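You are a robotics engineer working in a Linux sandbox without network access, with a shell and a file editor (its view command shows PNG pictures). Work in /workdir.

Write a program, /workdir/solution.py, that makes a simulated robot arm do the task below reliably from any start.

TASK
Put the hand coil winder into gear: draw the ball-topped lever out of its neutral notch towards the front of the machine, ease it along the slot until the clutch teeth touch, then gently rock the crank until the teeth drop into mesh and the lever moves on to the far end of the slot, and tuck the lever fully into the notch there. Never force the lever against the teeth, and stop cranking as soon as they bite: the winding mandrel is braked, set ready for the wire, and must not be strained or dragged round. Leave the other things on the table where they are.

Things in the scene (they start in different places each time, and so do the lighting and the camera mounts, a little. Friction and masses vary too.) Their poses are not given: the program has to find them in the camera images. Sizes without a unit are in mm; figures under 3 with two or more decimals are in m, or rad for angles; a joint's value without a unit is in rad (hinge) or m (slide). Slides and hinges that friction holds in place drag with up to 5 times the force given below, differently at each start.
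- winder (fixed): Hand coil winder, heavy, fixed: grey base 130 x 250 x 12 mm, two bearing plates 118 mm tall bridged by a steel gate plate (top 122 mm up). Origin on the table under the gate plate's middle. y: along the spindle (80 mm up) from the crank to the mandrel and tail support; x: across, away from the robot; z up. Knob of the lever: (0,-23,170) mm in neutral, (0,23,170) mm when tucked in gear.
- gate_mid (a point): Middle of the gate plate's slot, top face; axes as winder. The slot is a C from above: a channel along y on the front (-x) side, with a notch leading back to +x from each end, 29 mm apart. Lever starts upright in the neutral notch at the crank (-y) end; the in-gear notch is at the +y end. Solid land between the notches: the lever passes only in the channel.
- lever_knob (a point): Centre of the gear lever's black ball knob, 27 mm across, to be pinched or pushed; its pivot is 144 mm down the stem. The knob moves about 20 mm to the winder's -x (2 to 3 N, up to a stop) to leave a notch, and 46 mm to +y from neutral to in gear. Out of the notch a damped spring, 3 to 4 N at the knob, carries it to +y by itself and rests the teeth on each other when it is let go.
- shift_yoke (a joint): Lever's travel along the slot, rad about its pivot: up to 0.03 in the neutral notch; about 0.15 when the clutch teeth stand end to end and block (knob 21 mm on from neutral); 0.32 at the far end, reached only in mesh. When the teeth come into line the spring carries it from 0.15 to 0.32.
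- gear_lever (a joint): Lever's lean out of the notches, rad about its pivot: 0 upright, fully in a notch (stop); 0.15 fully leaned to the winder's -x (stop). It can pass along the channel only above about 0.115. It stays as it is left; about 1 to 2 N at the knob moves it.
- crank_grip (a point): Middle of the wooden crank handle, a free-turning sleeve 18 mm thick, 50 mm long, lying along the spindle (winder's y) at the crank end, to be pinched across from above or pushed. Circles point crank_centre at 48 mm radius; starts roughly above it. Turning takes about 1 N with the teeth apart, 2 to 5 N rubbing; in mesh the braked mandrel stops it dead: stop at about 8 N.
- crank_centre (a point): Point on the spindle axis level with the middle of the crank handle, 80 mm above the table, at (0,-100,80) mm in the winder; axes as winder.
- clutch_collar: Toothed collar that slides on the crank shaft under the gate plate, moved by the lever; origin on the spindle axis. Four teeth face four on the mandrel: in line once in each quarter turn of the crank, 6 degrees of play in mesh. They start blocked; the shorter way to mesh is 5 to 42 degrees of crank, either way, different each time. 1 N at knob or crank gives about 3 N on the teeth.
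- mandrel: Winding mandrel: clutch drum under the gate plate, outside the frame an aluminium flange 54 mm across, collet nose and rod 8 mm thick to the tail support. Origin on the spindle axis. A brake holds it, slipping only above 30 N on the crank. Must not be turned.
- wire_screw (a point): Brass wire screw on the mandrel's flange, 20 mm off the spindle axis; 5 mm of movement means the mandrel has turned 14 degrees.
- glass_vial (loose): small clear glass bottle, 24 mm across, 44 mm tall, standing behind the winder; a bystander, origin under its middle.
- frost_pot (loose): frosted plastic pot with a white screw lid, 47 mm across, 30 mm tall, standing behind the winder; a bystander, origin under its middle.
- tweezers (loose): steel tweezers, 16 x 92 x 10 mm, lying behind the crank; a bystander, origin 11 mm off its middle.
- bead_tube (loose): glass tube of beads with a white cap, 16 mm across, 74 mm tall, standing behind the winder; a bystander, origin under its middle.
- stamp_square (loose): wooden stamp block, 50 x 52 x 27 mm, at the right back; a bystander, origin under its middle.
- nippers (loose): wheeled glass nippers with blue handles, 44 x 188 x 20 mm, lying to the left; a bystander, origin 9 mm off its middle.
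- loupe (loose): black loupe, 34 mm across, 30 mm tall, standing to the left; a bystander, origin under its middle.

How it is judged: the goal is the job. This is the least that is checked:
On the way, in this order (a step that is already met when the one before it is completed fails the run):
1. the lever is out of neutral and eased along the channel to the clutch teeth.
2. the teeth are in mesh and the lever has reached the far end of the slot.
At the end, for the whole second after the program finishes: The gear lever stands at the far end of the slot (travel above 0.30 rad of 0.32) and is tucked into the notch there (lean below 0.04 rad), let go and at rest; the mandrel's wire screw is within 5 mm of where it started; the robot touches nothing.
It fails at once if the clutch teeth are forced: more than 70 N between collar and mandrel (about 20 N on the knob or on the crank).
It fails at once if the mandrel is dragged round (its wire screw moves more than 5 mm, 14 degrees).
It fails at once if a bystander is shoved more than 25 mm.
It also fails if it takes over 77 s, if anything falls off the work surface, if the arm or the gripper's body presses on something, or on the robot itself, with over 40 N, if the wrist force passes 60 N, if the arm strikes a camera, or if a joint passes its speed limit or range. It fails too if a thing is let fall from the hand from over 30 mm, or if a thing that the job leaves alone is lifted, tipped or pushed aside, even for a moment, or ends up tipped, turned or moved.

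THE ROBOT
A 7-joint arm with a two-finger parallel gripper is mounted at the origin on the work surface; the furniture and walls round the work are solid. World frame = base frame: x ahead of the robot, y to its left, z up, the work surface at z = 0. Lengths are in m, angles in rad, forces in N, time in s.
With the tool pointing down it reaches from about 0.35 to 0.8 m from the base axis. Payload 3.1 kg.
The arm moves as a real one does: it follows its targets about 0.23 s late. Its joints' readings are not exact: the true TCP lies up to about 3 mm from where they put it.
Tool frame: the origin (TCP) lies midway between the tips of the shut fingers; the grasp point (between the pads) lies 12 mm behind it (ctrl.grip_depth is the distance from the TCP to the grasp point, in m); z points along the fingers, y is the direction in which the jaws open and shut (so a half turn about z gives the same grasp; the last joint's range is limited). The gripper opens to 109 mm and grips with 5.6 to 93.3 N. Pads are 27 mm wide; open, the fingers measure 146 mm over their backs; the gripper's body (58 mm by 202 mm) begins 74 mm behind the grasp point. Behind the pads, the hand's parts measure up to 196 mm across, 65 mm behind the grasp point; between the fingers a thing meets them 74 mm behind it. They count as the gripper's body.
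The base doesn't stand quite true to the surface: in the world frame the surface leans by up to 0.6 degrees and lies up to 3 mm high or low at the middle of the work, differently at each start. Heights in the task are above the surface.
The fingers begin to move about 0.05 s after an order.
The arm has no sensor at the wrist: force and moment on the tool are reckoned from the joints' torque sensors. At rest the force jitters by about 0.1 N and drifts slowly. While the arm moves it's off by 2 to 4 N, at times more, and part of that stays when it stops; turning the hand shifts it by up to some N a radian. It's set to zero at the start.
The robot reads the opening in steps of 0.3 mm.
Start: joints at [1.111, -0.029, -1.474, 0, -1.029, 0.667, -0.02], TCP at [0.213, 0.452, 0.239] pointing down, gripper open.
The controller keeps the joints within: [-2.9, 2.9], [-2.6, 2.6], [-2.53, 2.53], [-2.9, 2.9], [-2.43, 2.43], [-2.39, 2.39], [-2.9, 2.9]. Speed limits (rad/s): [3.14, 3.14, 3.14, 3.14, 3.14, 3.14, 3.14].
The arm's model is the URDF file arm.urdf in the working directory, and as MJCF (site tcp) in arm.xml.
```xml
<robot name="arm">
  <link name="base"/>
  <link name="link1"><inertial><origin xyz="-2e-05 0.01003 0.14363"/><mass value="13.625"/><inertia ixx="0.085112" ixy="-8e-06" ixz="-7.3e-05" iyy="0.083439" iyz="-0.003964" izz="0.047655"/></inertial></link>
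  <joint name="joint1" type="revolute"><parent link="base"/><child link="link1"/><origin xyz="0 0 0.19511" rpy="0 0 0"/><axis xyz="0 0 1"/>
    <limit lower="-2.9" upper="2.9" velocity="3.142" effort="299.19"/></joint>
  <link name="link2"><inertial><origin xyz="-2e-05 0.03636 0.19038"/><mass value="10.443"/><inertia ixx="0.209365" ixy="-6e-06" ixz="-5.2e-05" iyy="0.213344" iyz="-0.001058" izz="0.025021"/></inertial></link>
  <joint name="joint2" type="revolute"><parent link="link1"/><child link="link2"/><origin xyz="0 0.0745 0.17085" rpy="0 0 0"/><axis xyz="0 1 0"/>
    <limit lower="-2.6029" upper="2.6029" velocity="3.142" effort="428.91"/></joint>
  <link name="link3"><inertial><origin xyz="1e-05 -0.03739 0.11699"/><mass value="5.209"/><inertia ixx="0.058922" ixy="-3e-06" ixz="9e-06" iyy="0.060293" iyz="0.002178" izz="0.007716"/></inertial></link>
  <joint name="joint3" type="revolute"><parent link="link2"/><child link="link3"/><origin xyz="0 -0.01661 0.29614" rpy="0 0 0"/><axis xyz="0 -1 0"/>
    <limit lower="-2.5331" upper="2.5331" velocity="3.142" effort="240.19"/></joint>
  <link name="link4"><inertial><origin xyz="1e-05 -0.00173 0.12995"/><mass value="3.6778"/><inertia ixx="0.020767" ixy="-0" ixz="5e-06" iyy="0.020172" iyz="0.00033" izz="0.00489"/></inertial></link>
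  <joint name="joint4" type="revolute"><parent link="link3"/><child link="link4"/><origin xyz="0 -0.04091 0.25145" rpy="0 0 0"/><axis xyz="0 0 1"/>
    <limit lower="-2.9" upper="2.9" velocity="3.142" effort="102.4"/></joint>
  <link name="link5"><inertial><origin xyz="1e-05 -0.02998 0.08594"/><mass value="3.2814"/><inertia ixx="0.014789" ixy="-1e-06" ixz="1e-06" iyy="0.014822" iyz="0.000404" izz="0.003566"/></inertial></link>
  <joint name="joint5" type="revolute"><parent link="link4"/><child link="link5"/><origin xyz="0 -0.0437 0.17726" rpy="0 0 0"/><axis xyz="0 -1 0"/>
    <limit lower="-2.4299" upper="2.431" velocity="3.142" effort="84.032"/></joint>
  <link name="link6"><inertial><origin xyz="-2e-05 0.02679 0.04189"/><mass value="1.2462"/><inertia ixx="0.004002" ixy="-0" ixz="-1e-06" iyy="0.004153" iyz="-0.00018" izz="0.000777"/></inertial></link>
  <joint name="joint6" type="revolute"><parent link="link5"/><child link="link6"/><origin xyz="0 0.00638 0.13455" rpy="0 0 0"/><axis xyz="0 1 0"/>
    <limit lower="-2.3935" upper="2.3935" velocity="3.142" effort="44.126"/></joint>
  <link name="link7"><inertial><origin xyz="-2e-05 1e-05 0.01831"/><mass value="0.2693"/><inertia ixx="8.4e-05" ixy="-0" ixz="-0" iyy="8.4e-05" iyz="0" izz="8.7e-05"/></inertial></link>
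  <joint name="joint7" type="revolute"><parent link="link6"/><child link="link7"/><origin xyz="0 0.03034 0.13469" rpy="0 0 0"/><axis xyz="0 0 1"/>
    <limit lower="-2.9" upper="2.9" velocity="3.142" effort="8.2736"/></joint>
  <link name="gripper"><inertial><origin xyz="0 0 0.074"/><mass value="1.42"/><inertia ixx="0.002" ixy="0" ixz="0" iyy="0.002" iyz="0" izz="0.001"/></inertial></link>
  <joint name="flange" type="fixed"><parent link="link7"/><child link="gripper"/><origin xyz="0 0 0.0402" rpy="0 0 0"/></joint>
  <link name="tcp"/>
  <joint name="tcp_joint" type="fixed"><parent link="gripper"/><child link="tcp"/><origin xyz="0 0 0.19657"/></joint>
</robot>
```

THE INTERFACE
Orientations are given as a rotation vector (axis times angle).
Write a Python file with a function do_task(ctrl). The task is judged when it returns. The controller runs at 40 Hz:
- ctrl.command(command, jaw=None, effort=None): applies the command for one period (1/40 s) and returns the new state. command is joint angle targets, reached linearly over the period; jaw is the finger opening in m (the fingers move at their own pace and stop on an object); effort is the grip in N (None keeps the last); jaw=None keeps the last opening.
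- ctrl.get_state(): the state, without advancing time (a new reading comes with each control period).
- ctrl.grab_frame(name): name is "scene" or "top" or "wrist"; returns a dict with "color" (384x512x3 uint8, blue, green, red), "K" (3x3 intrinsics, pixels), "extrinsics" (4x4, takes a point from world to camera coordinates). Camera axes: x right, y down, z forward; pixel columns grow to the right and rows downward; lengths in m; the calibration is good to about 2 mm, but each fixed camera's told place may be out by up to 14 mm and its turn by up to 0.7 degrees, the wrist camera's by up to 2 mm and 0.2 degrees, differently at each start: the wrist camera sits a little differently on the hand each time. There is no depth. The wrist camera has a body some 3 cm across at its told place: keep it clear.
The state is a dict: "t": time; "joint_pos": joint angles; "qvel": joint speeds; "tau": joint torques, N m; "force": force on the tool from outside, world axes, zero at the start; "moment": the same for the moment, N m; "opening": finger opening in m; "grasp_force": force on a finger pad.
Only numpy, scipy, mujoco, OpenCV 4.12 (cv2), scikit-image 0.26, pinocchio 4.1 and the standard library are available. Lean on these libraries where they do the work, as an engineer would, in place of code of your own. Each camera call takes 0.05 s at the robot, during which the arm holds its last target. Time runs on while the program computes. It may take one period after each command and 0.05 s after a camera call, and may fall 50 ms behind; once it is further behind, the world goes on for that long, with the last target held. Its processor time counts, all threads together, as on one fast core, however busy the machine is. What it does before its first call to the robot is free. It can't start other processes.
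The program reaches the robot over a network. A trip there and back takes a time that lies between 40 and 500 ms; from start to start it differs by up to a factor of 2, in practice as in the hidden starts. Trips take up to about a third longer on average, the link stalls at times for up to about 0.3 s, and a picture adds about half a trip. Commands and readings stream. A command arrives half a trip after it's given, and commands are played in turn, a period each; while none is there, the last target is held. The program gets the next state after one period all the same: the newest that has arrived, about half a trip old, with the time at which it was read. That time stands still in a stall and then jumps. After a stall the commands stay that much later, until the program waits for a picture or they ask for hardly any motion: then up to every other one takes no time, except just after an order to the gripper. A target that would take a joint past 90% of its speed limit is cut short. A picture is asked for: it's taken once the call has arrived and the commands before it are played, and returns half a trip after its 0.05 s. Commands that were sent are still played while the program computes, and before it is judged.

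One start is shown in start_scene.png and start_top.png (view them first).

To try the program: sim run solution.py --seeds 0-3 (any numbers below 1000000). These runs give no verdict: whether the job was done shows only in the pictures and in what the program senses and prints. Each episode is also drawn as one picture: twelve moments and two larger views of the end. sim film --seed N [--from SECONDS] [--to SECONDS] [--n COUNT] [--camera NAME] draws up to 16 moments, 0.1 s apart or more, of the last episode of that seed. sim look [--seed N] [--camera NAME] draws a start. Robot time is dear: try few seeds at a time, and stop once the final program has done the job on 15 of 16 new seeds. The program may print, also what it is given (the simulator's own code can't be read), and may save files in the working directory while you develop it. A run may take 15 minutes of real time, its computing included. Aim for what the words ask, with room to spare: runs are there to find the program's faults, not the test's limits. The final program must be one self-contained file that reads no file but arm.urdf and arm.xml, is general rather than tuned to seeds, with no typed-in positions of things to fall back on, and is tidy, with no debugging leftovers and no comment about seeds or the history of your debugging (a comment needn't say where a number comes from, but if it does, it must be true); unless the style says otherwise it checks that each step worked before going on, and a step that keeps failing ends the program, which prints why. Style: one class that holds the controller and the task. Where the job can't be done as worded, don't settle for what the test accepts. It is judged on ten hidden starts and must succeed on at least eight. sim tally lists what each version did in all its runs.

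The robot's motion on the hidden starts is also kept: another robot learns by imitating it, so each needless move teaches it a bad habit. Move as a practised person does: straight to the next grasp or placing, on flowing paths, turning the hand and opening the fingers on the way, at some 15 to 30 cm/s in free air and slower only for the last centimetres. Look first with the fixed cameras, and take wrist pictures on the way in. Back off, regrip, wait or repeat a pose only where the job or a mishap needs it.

View /workdir/start_scene.png

View /workdir/start_top.png

```bash
cd /workdir; ls -la; cat arm.xml; sim --help; nproc
```

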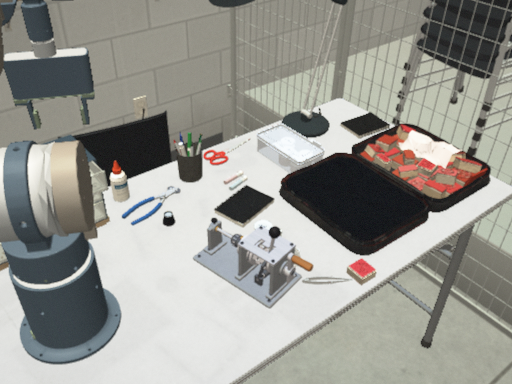

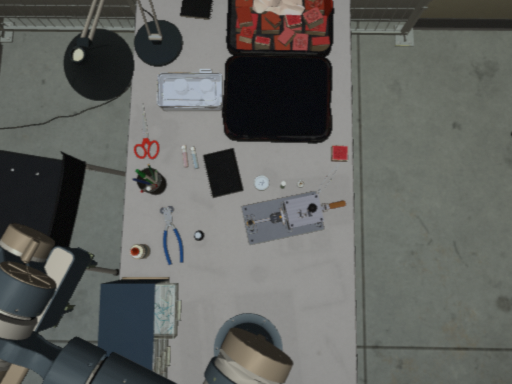

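```text
total 560
drwxr-xr-x  3 agent agent   4096 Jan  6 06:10 .
drwxr-xr-x 23 root  root    4096 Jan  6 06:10 ..
-rw-r--r--  1 agent agent   3497 Jan  1  1970 arm.urdf
-rw-r--r--  1 agent agent   2431 Jan  1  1970 arm.xml
drwxr-xr-x  2 agent agent   4096 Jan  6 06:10 pics
-rw-r--r--  1 agent agent 310806 Jan  1  1970 start_scene.png
-rw-r--r--  1 agent agent 239217 Jan  1  1970 start_top.png
<mujoco model="arm">
  <compiler angle="radian" eulerseq="XYZ"/>
  <worldbody>
    <body name="link1" pos="0 0 0.19511" euler="0 0 0">
      <joint name="joint1" axis="0 0 1" range="-2.9 2.9" armature="8.43"/>
      <inertial pos="-2e-05 0.01003 0.14363" mass="13.625" fullinertia="0.085112 0.083439 0.047655 -8e-06 -7.3e-05 -0.003964"/>
      <body name="link2" pos="0 0.0745 0.17085" euler="0 0 0">
        <joint name="joint2" axis="0 1 0" range="-2.6029 2.6029" armature="14.2"/>
        <inertial pos="-2e-05 0.03636 0.19038" mass="10.443" fullinertia="0.209365 0.213344 0.025021 -6e-06 -5.2e-05 -0.001058"/>
        <body name="link3" pos="0 -0.01661 0.29614" euler="0 0 0">
          <joint name="joint3" axis="0 -1 0" range="-2.5331 2.5331" armature="4.96"/>
          <inertial pos="1e-05 -0.03739 0.11699" mass="5.209" fullinertia="0.058922 0.060293 0.007716 -3e-06 9e-06 0.002178"/>
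          <body name="link4" pos="0 -0.04091 0.25145" euler="0 0 0">
            <joint name="joint4" axis="0 0 1" range="-2.9 2.9" armature="1.03"/>
            <inertial pos="1e-05 -0.00173 0.12995" mass="3.6778" fullinertia="0.020767 0.020172 0.00489 -0 5e-06 0.00033"/>
            <body name="link5" pos="0 -0.0437 0.17726" euler="0 0 0">
              <joint name="joint5" axis="0 -1 0" range="-2.4299 2.431" armature="0.686"/>
              <inertial pos="1e-05 -0.02998 0.08594" mass="3.2814" fullinertia="0.014789 0.014822 0.003566 -1e-06 1e-06 0.000404"/>
              <body name="link6" pos="0 0.00638 0.13455" euler="0 0 0">
                <joint name="joint6" axis="0 1 0" range="-2.3935 2.3935" armature="0.344"/>
                <inertial pos="-2e-05 0.02679 0.04189" mass="1.2462" fullinertia="0.004002 0.004153 0.000777 -0 -1e-06 -0.00018"/>
                <body name="link7" pos="0 0.03034 0.13469" euler="0 0 0">
                  <joint name="joint7" axis="0 0 1" range="-2.9 2.9" armature="0.0209"/>
                  <inertial pos="-2e-05 1e-05 0.01831" mass="0.2693" fullinertia="8.4e-05 8.4e-05 8.7e-05 -0 -0 0"/>
                  <body name="gripper" pos="0 0 0.0402" euler="0 0 0">
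                    <inertial pos="0 0 0.074" mass="1.42" diaginertia="0.002 0.002 0.001"/>
                    <site name="tcp" pos="0 0 0.19657"/>
                  </body>
                </body>
              </body>
            </body>
          </body>
        </body>
      </body>
    </body>
  </worldbody>
</mujoco>usage: sim [-h] {run,look,film,tally} ...

positional arguments:
  {run,look,film,tally}

options:
  -h, --help            show this help message and exit
4
```

```bash
cd /workdir; sim run --help; sim look --help; sim film --help; sim tally; ls pics; python -c "import sys;print(sys.version)"; python -c "
import cv2
for n,(x,y,w,h) in {'scene':(180,190,160,120),'top':(220,160,160,120)}.items():
    im=cv2.imread(f'start_{n}.png');print(im.shape)
    cv2.imwrite(f'/tmp/{n}_z.png',cv2.resize(im[y:y+h,x:x+w],None,fx=6,fy=6,interpolation=cv2.INTER_CUBIC))
"
```

View /tmp/scene_z.png

View /tmp/top_z.png

```text
usage: sim run [-h] [--seeds SEEDS] [--film] program

positional arguments:
  program

options:
  -h, --help     show this help message and exit
  --seeds SEEDS
  --film
usage: sim look [-h] [--seed SEED] [--camera CAMERA]

options:
  -h, --help       show this help message and exit
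  --seed SEED
  --camera CAMERA
usage: sim film [-h] [--seed SEED] [--from START] [--to STOP] [--n N]
                [--camera CAMERA]

options:
  -h, --help       show this help message and exit
  --seed SEED
  --from START
  --to STOP
  --n N
  --camera CAMERA
no runs yet
3.13.15 (main, Aug  5 2026, 12:25:43) [GCC 15.3.0]
(384, 512, 3)
(384, 512, 3)
```

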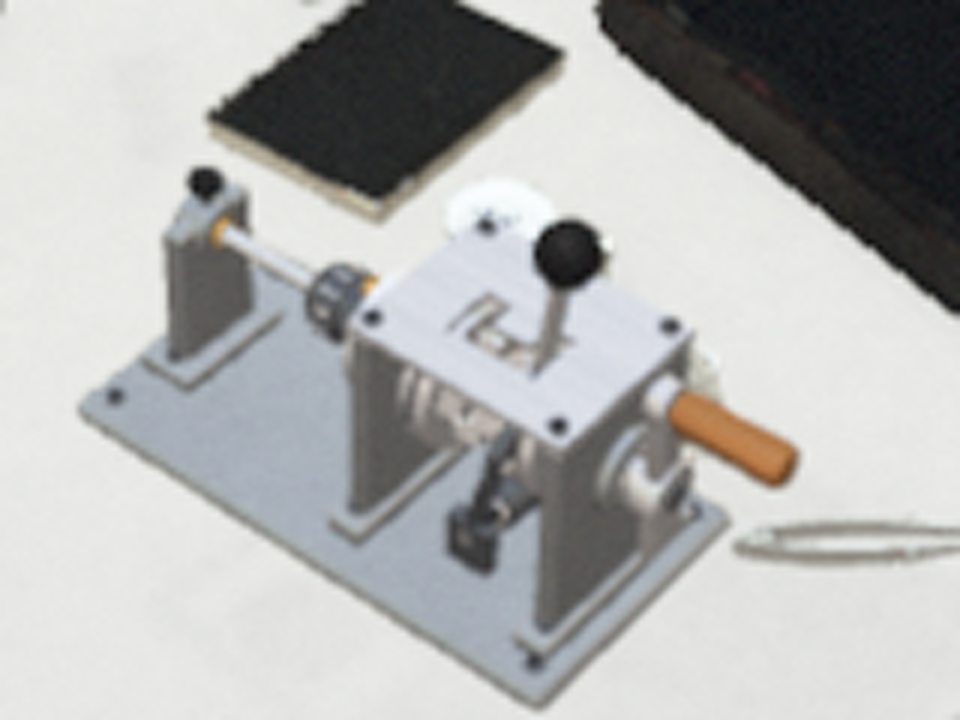

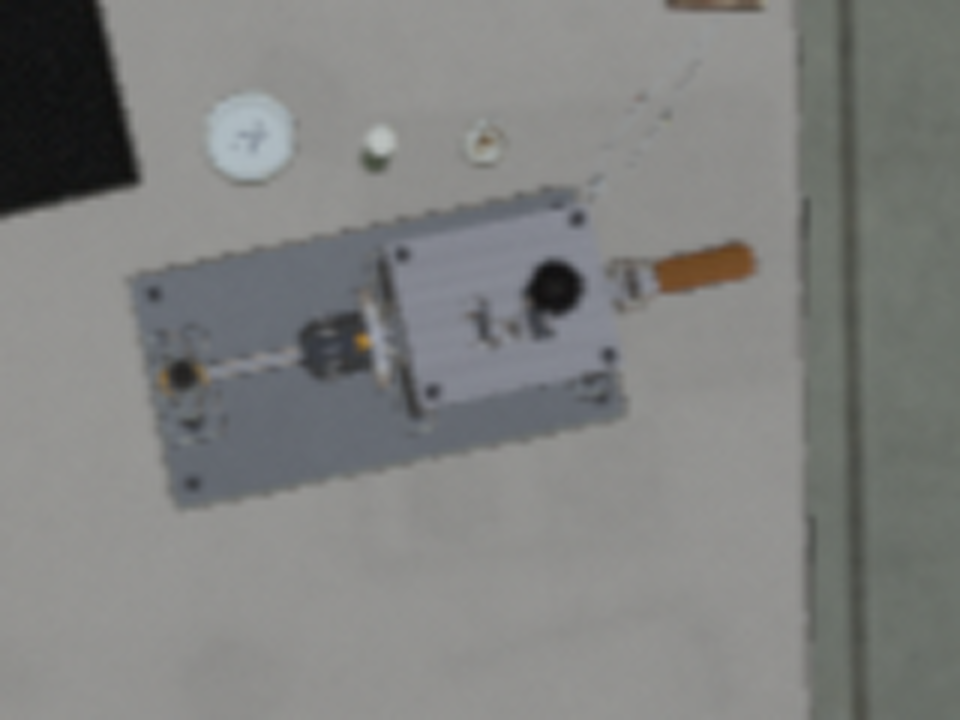

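```bash
cd /workdir; for s in 0 1 2; do sim look --seed $s; done; sim look --seed 0 --camera wrist;  sim look --seed 0 --camera top; ls -la pics
```

```text
picture: /workdir/pics/look_1.png
picture: /workdir/pics/look_2.png
picture: /workdir/pics/look_3.png
picture: /workdir/pics/look_4.png
picture: /workdir/pics/look_5.png
total 1356
drwxr-xr-x 2 agent agent   4096 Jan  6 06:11 .
drwxr-xr-x 3 agent agent   4096 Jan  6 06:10 ..
-rw-r--r-- 1 agent agent 301474 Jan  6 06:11 look_1.png
-rw-r--r-- 1 agent agent 310759 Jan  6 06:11 look_2.png
-rw-r--r-- 1 agent agent 311479 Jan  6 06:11 look_3.png
-rw-r--r-- 1 agent agent 207669 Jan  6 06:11 look_4.png
-rw-r--r-- 1 agent agent 238275 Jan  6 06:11 look_5.png
```

```bash
cd /workdir; mkdir -p dev; for s in 0 1 2 3 4 5 6 7 8 9 10 11; do for c in scene top; do p=$(sim look --seed $s --camera $c | sed 's/picture: //'); cp $p dev/look_${c}_$s.png; done; done; python -c "
import cv2,numpy as np
for c in ['scene','top']:
    ims=[cv2.imread(f'dev/look_{c}_{s}.png') for s in range(12)]
    cv2.imwrite(f'/tmp/m_{c}.png',np.vstack([np.hstack(ims[i*4:i*4+4]) for i in range(3)]))
"
```

View /tmp/m_scene.png

View /tmp/m_top.png

View /workdir/pics/look_4.png

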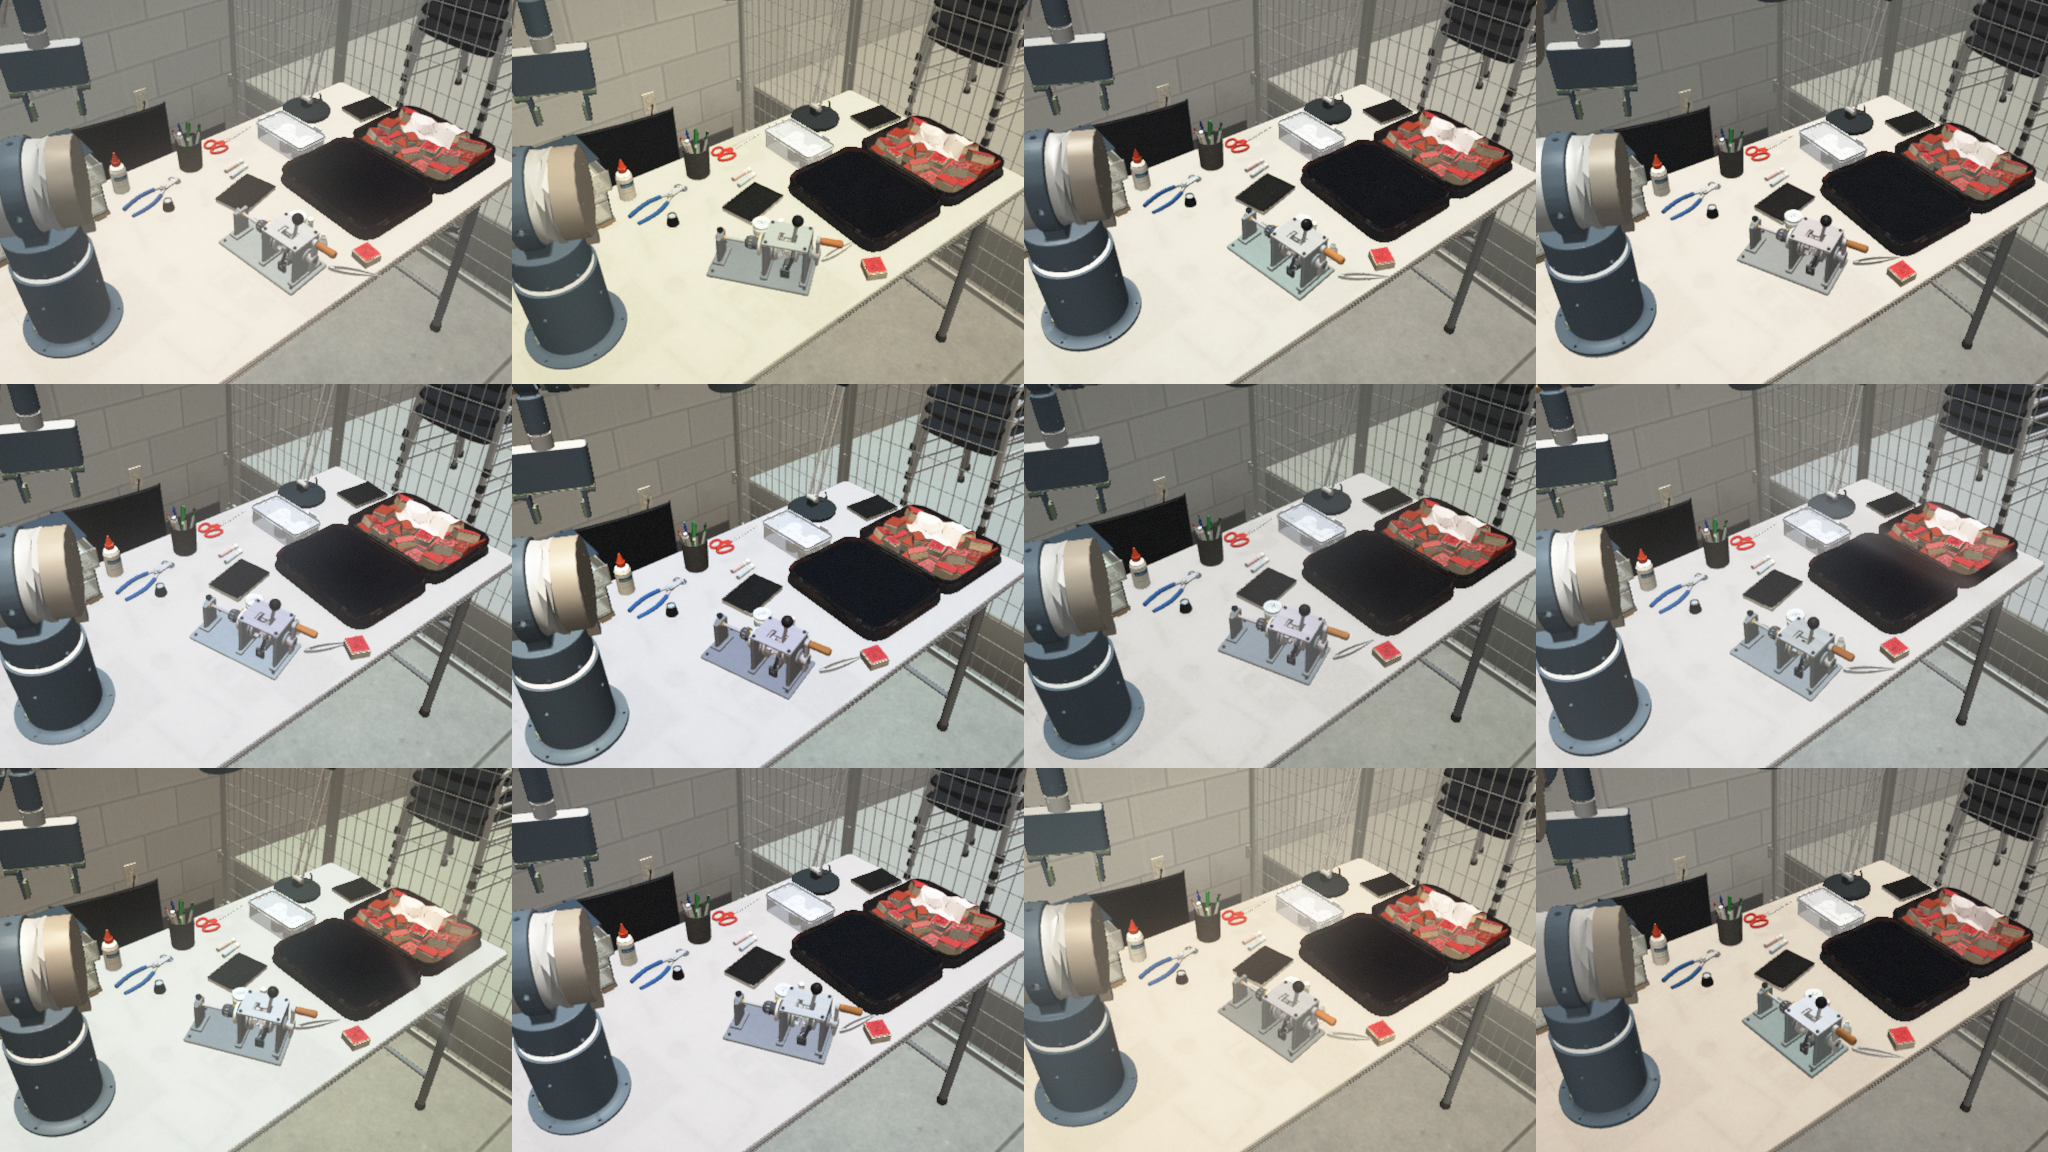

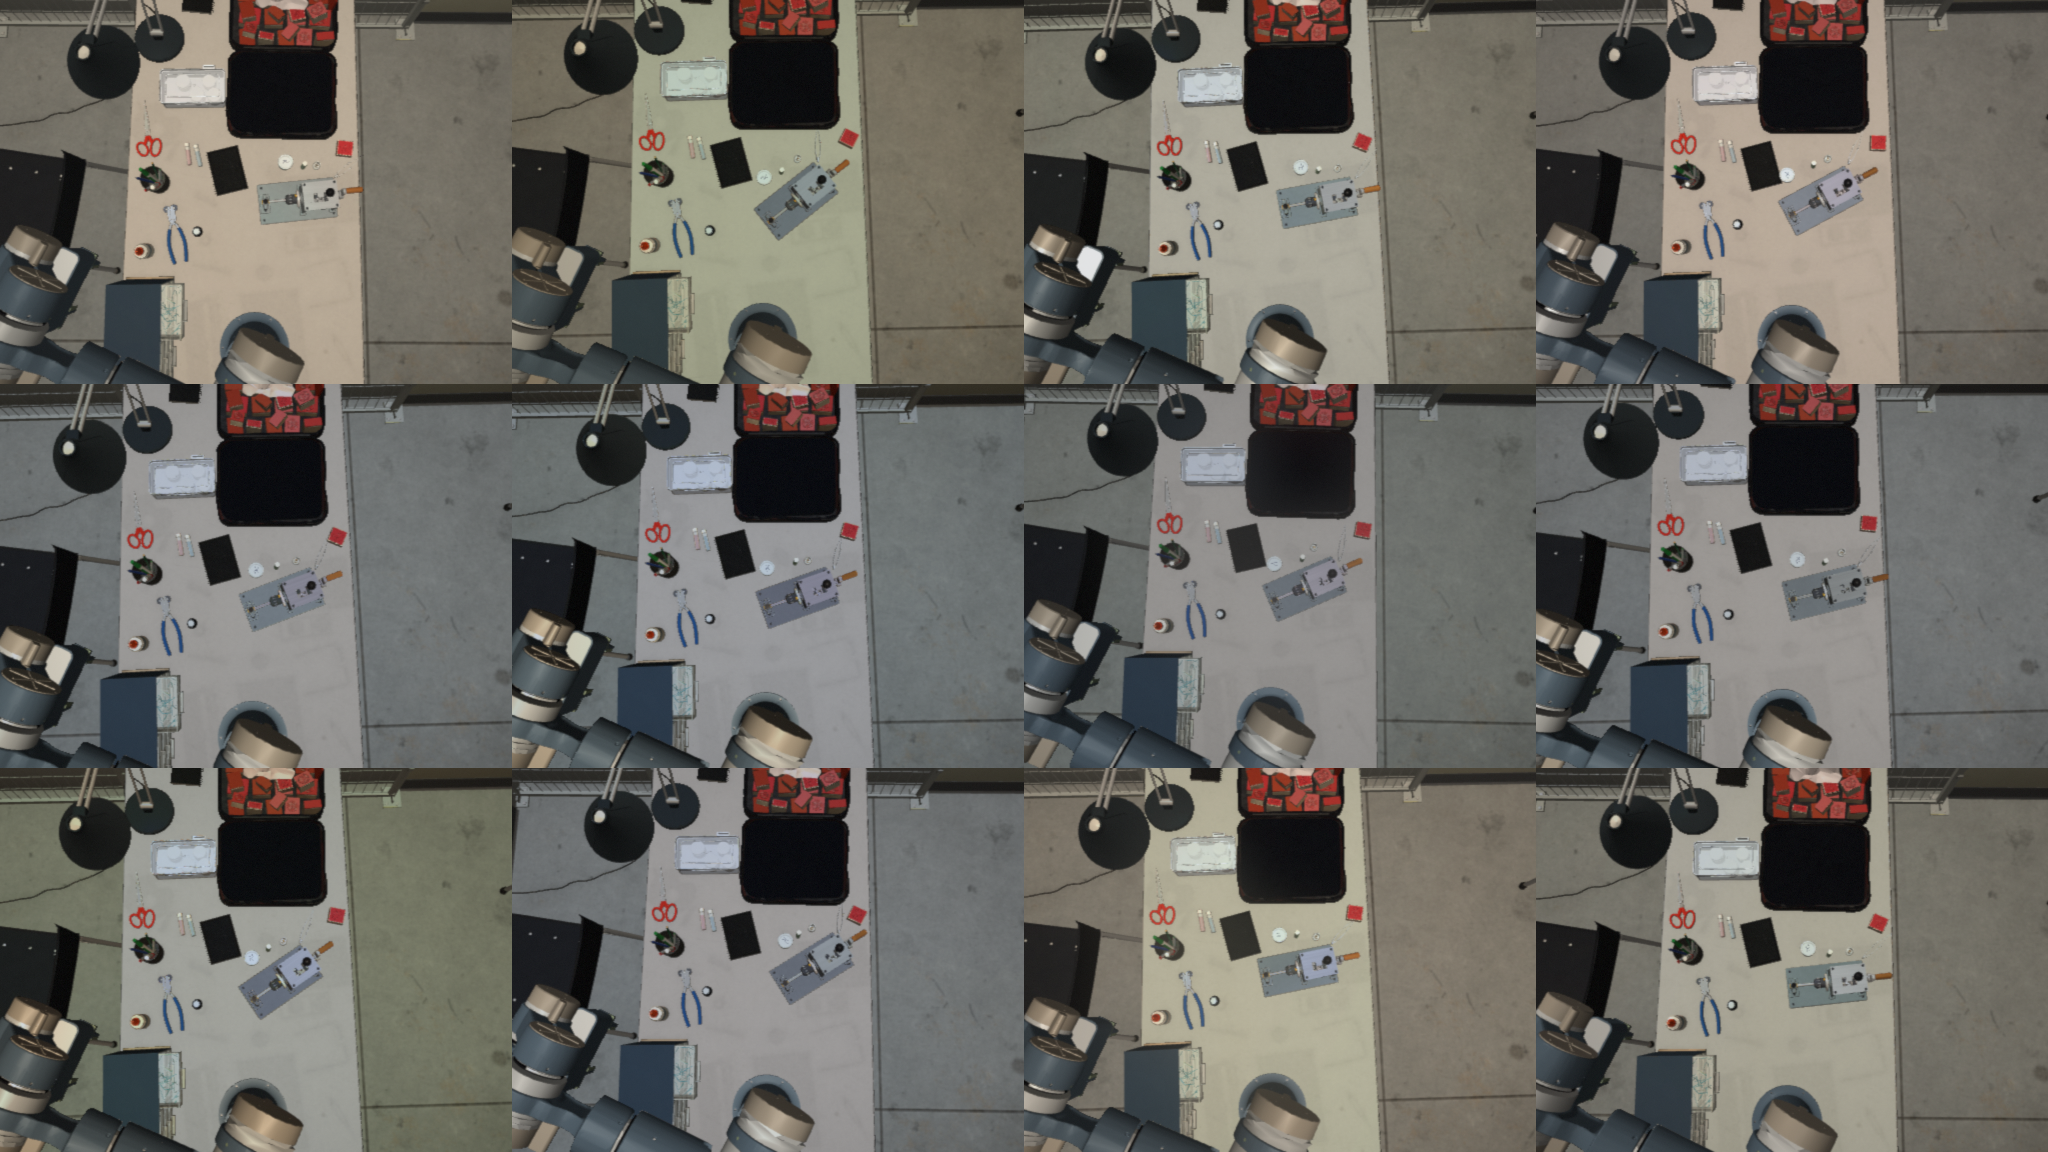

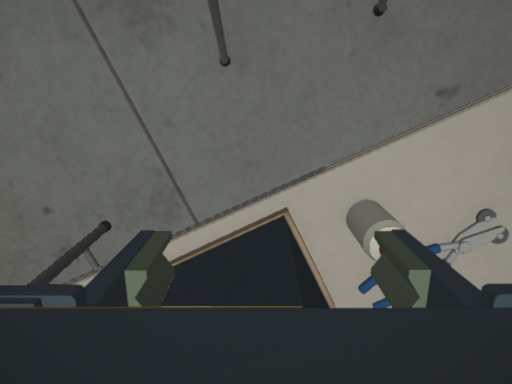

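```bash
cd /workdir; cat > dev/p0.py <<'E'
import numpy as np, pickle, time
np.set_printoptions(precision=4,suppress=True)
def do_task(ctrl):
    s=ctrl.get_state(); print(s); print([a for a in dir(ctrl) if not a.startswith('_')], ctrl.grip_depth)
    fr={}
    for n in ['top','scene','wrist']:
        f=ctrl.grab_frame(n); fr[n]=f
        print(n,f.keys(),f['K'],np.linalg.inv(f['extrinsics']),ctrl.get_state()['t'])
    q=s['joint_pos']
    for i in range(10):
        s=ctrl.command(q); print(s['t'],s['force'])
    fr['s']=s
    pickle.dump(fr,open('dev/p0_%d.pkl'%int(time.time()),'wb'))
E
sim run dev/p0.py --seeds 0; ls dev/*.pkl
```

```text
seed 0: ran (1.97 s)
  peaks (forces smoothed over 0.04 s; joint_speed as a share of its limit): {'wrist_N': 0.36, 'joint_speed': 0.01}
  printed:
    {'t': 0.0, 'joint_pos': array([ 1.111 , -0.0217, -1.4745,  0.0014, -1.0318,  0.6672, -0.02  ]), 'qvel': array([-0.0029, -0.0011, -0.0024, -0.    ,  0.002 ,  0.0041,  0.0001]), 'tau': array([ -0.0782, -49.4954,  53.0322,  -2.6529,   3.805 ,  -0.0978,
             0.0046]), 'force': array([0., 0., 0.]), 'moment': array([-0.0029, -0.0019, -0.0044]), 'grasp_force': 0.0, 'opening': 0.109296}
    ['PlanningError', 'command', 'get_state', 'grab_frame', 'grip_depth'] 0.0115
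    top dict_keys(['color', 'K', 'extrinsics']) [[438.7096   0.     256.1327]
     [  0.     438.7096 181.395 ]
     [  0.       0.       1.    ]] [[-0.0031 -0.9907  0.136   0.3314]
     [-1.      0.0036  0.0037 -0.0082]
     [-0.0042 -0.136  -0.9907  1.4283]
     [ 0.      0.      0.      1.    ]] 0.1083
    scene dict_keys(['color', 'K', 'extrinsics']) [[516.1125   0.     251.1253]
     [  0.     516.1125 195.0965]
     [  0.       0.       1.    ]] [[ 0.7799 -0.4102  0.4727 -0.1281]
     [-0.6248 -0.4671  0.6256 -0.8387]
     [-0.0358 -0.7833 -0.6206  0.9259]
     [ 0.      0.      0.      1.    ]] 0.2333
    wrist dict_keys(['color', 'K', 'extrinsics']) [[347.3677   0.     258.2022]
     [  0.     347.3677 196.6739]
     [  0.       0.       1.    ]] [[ 0.9046 -0.4091 -0.12    0.2415]
     [-0.4263 -0.8691 -0.2508  0.5264]
     [-0.0017  0.2781 -0.9606  0.4109]
     [ 0.      0.      0.      1.    ]] 0.3667
    0.3917 [-0.0162 -0.1898  0.0926]
    0.4167 [-0.087  -0.2251  0.0717]
    0.4417 [-0.1481 -0.2284  0.0851]
    0.4667 [-0.1145 -0.2147  0.0992]
    0.4917 [-0.0716 -0.1796  0.0345]
    0.5167 [ 0.0309 -0.282   0.054 ]
    0.5417 [-0.0898 -0.2822  0.1128]
    0.5667 [-0.0949 -0.4444  0.2193]
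    0.5917 [-0.0569 -0.0421  0.0131]
    0.6167 [ 0.2508 -0.1442  0.2786]
seed 0 drawn, picture: /workdir/pics/film_1_0.png
1 run
dev/p0_1799216004.pkl
```

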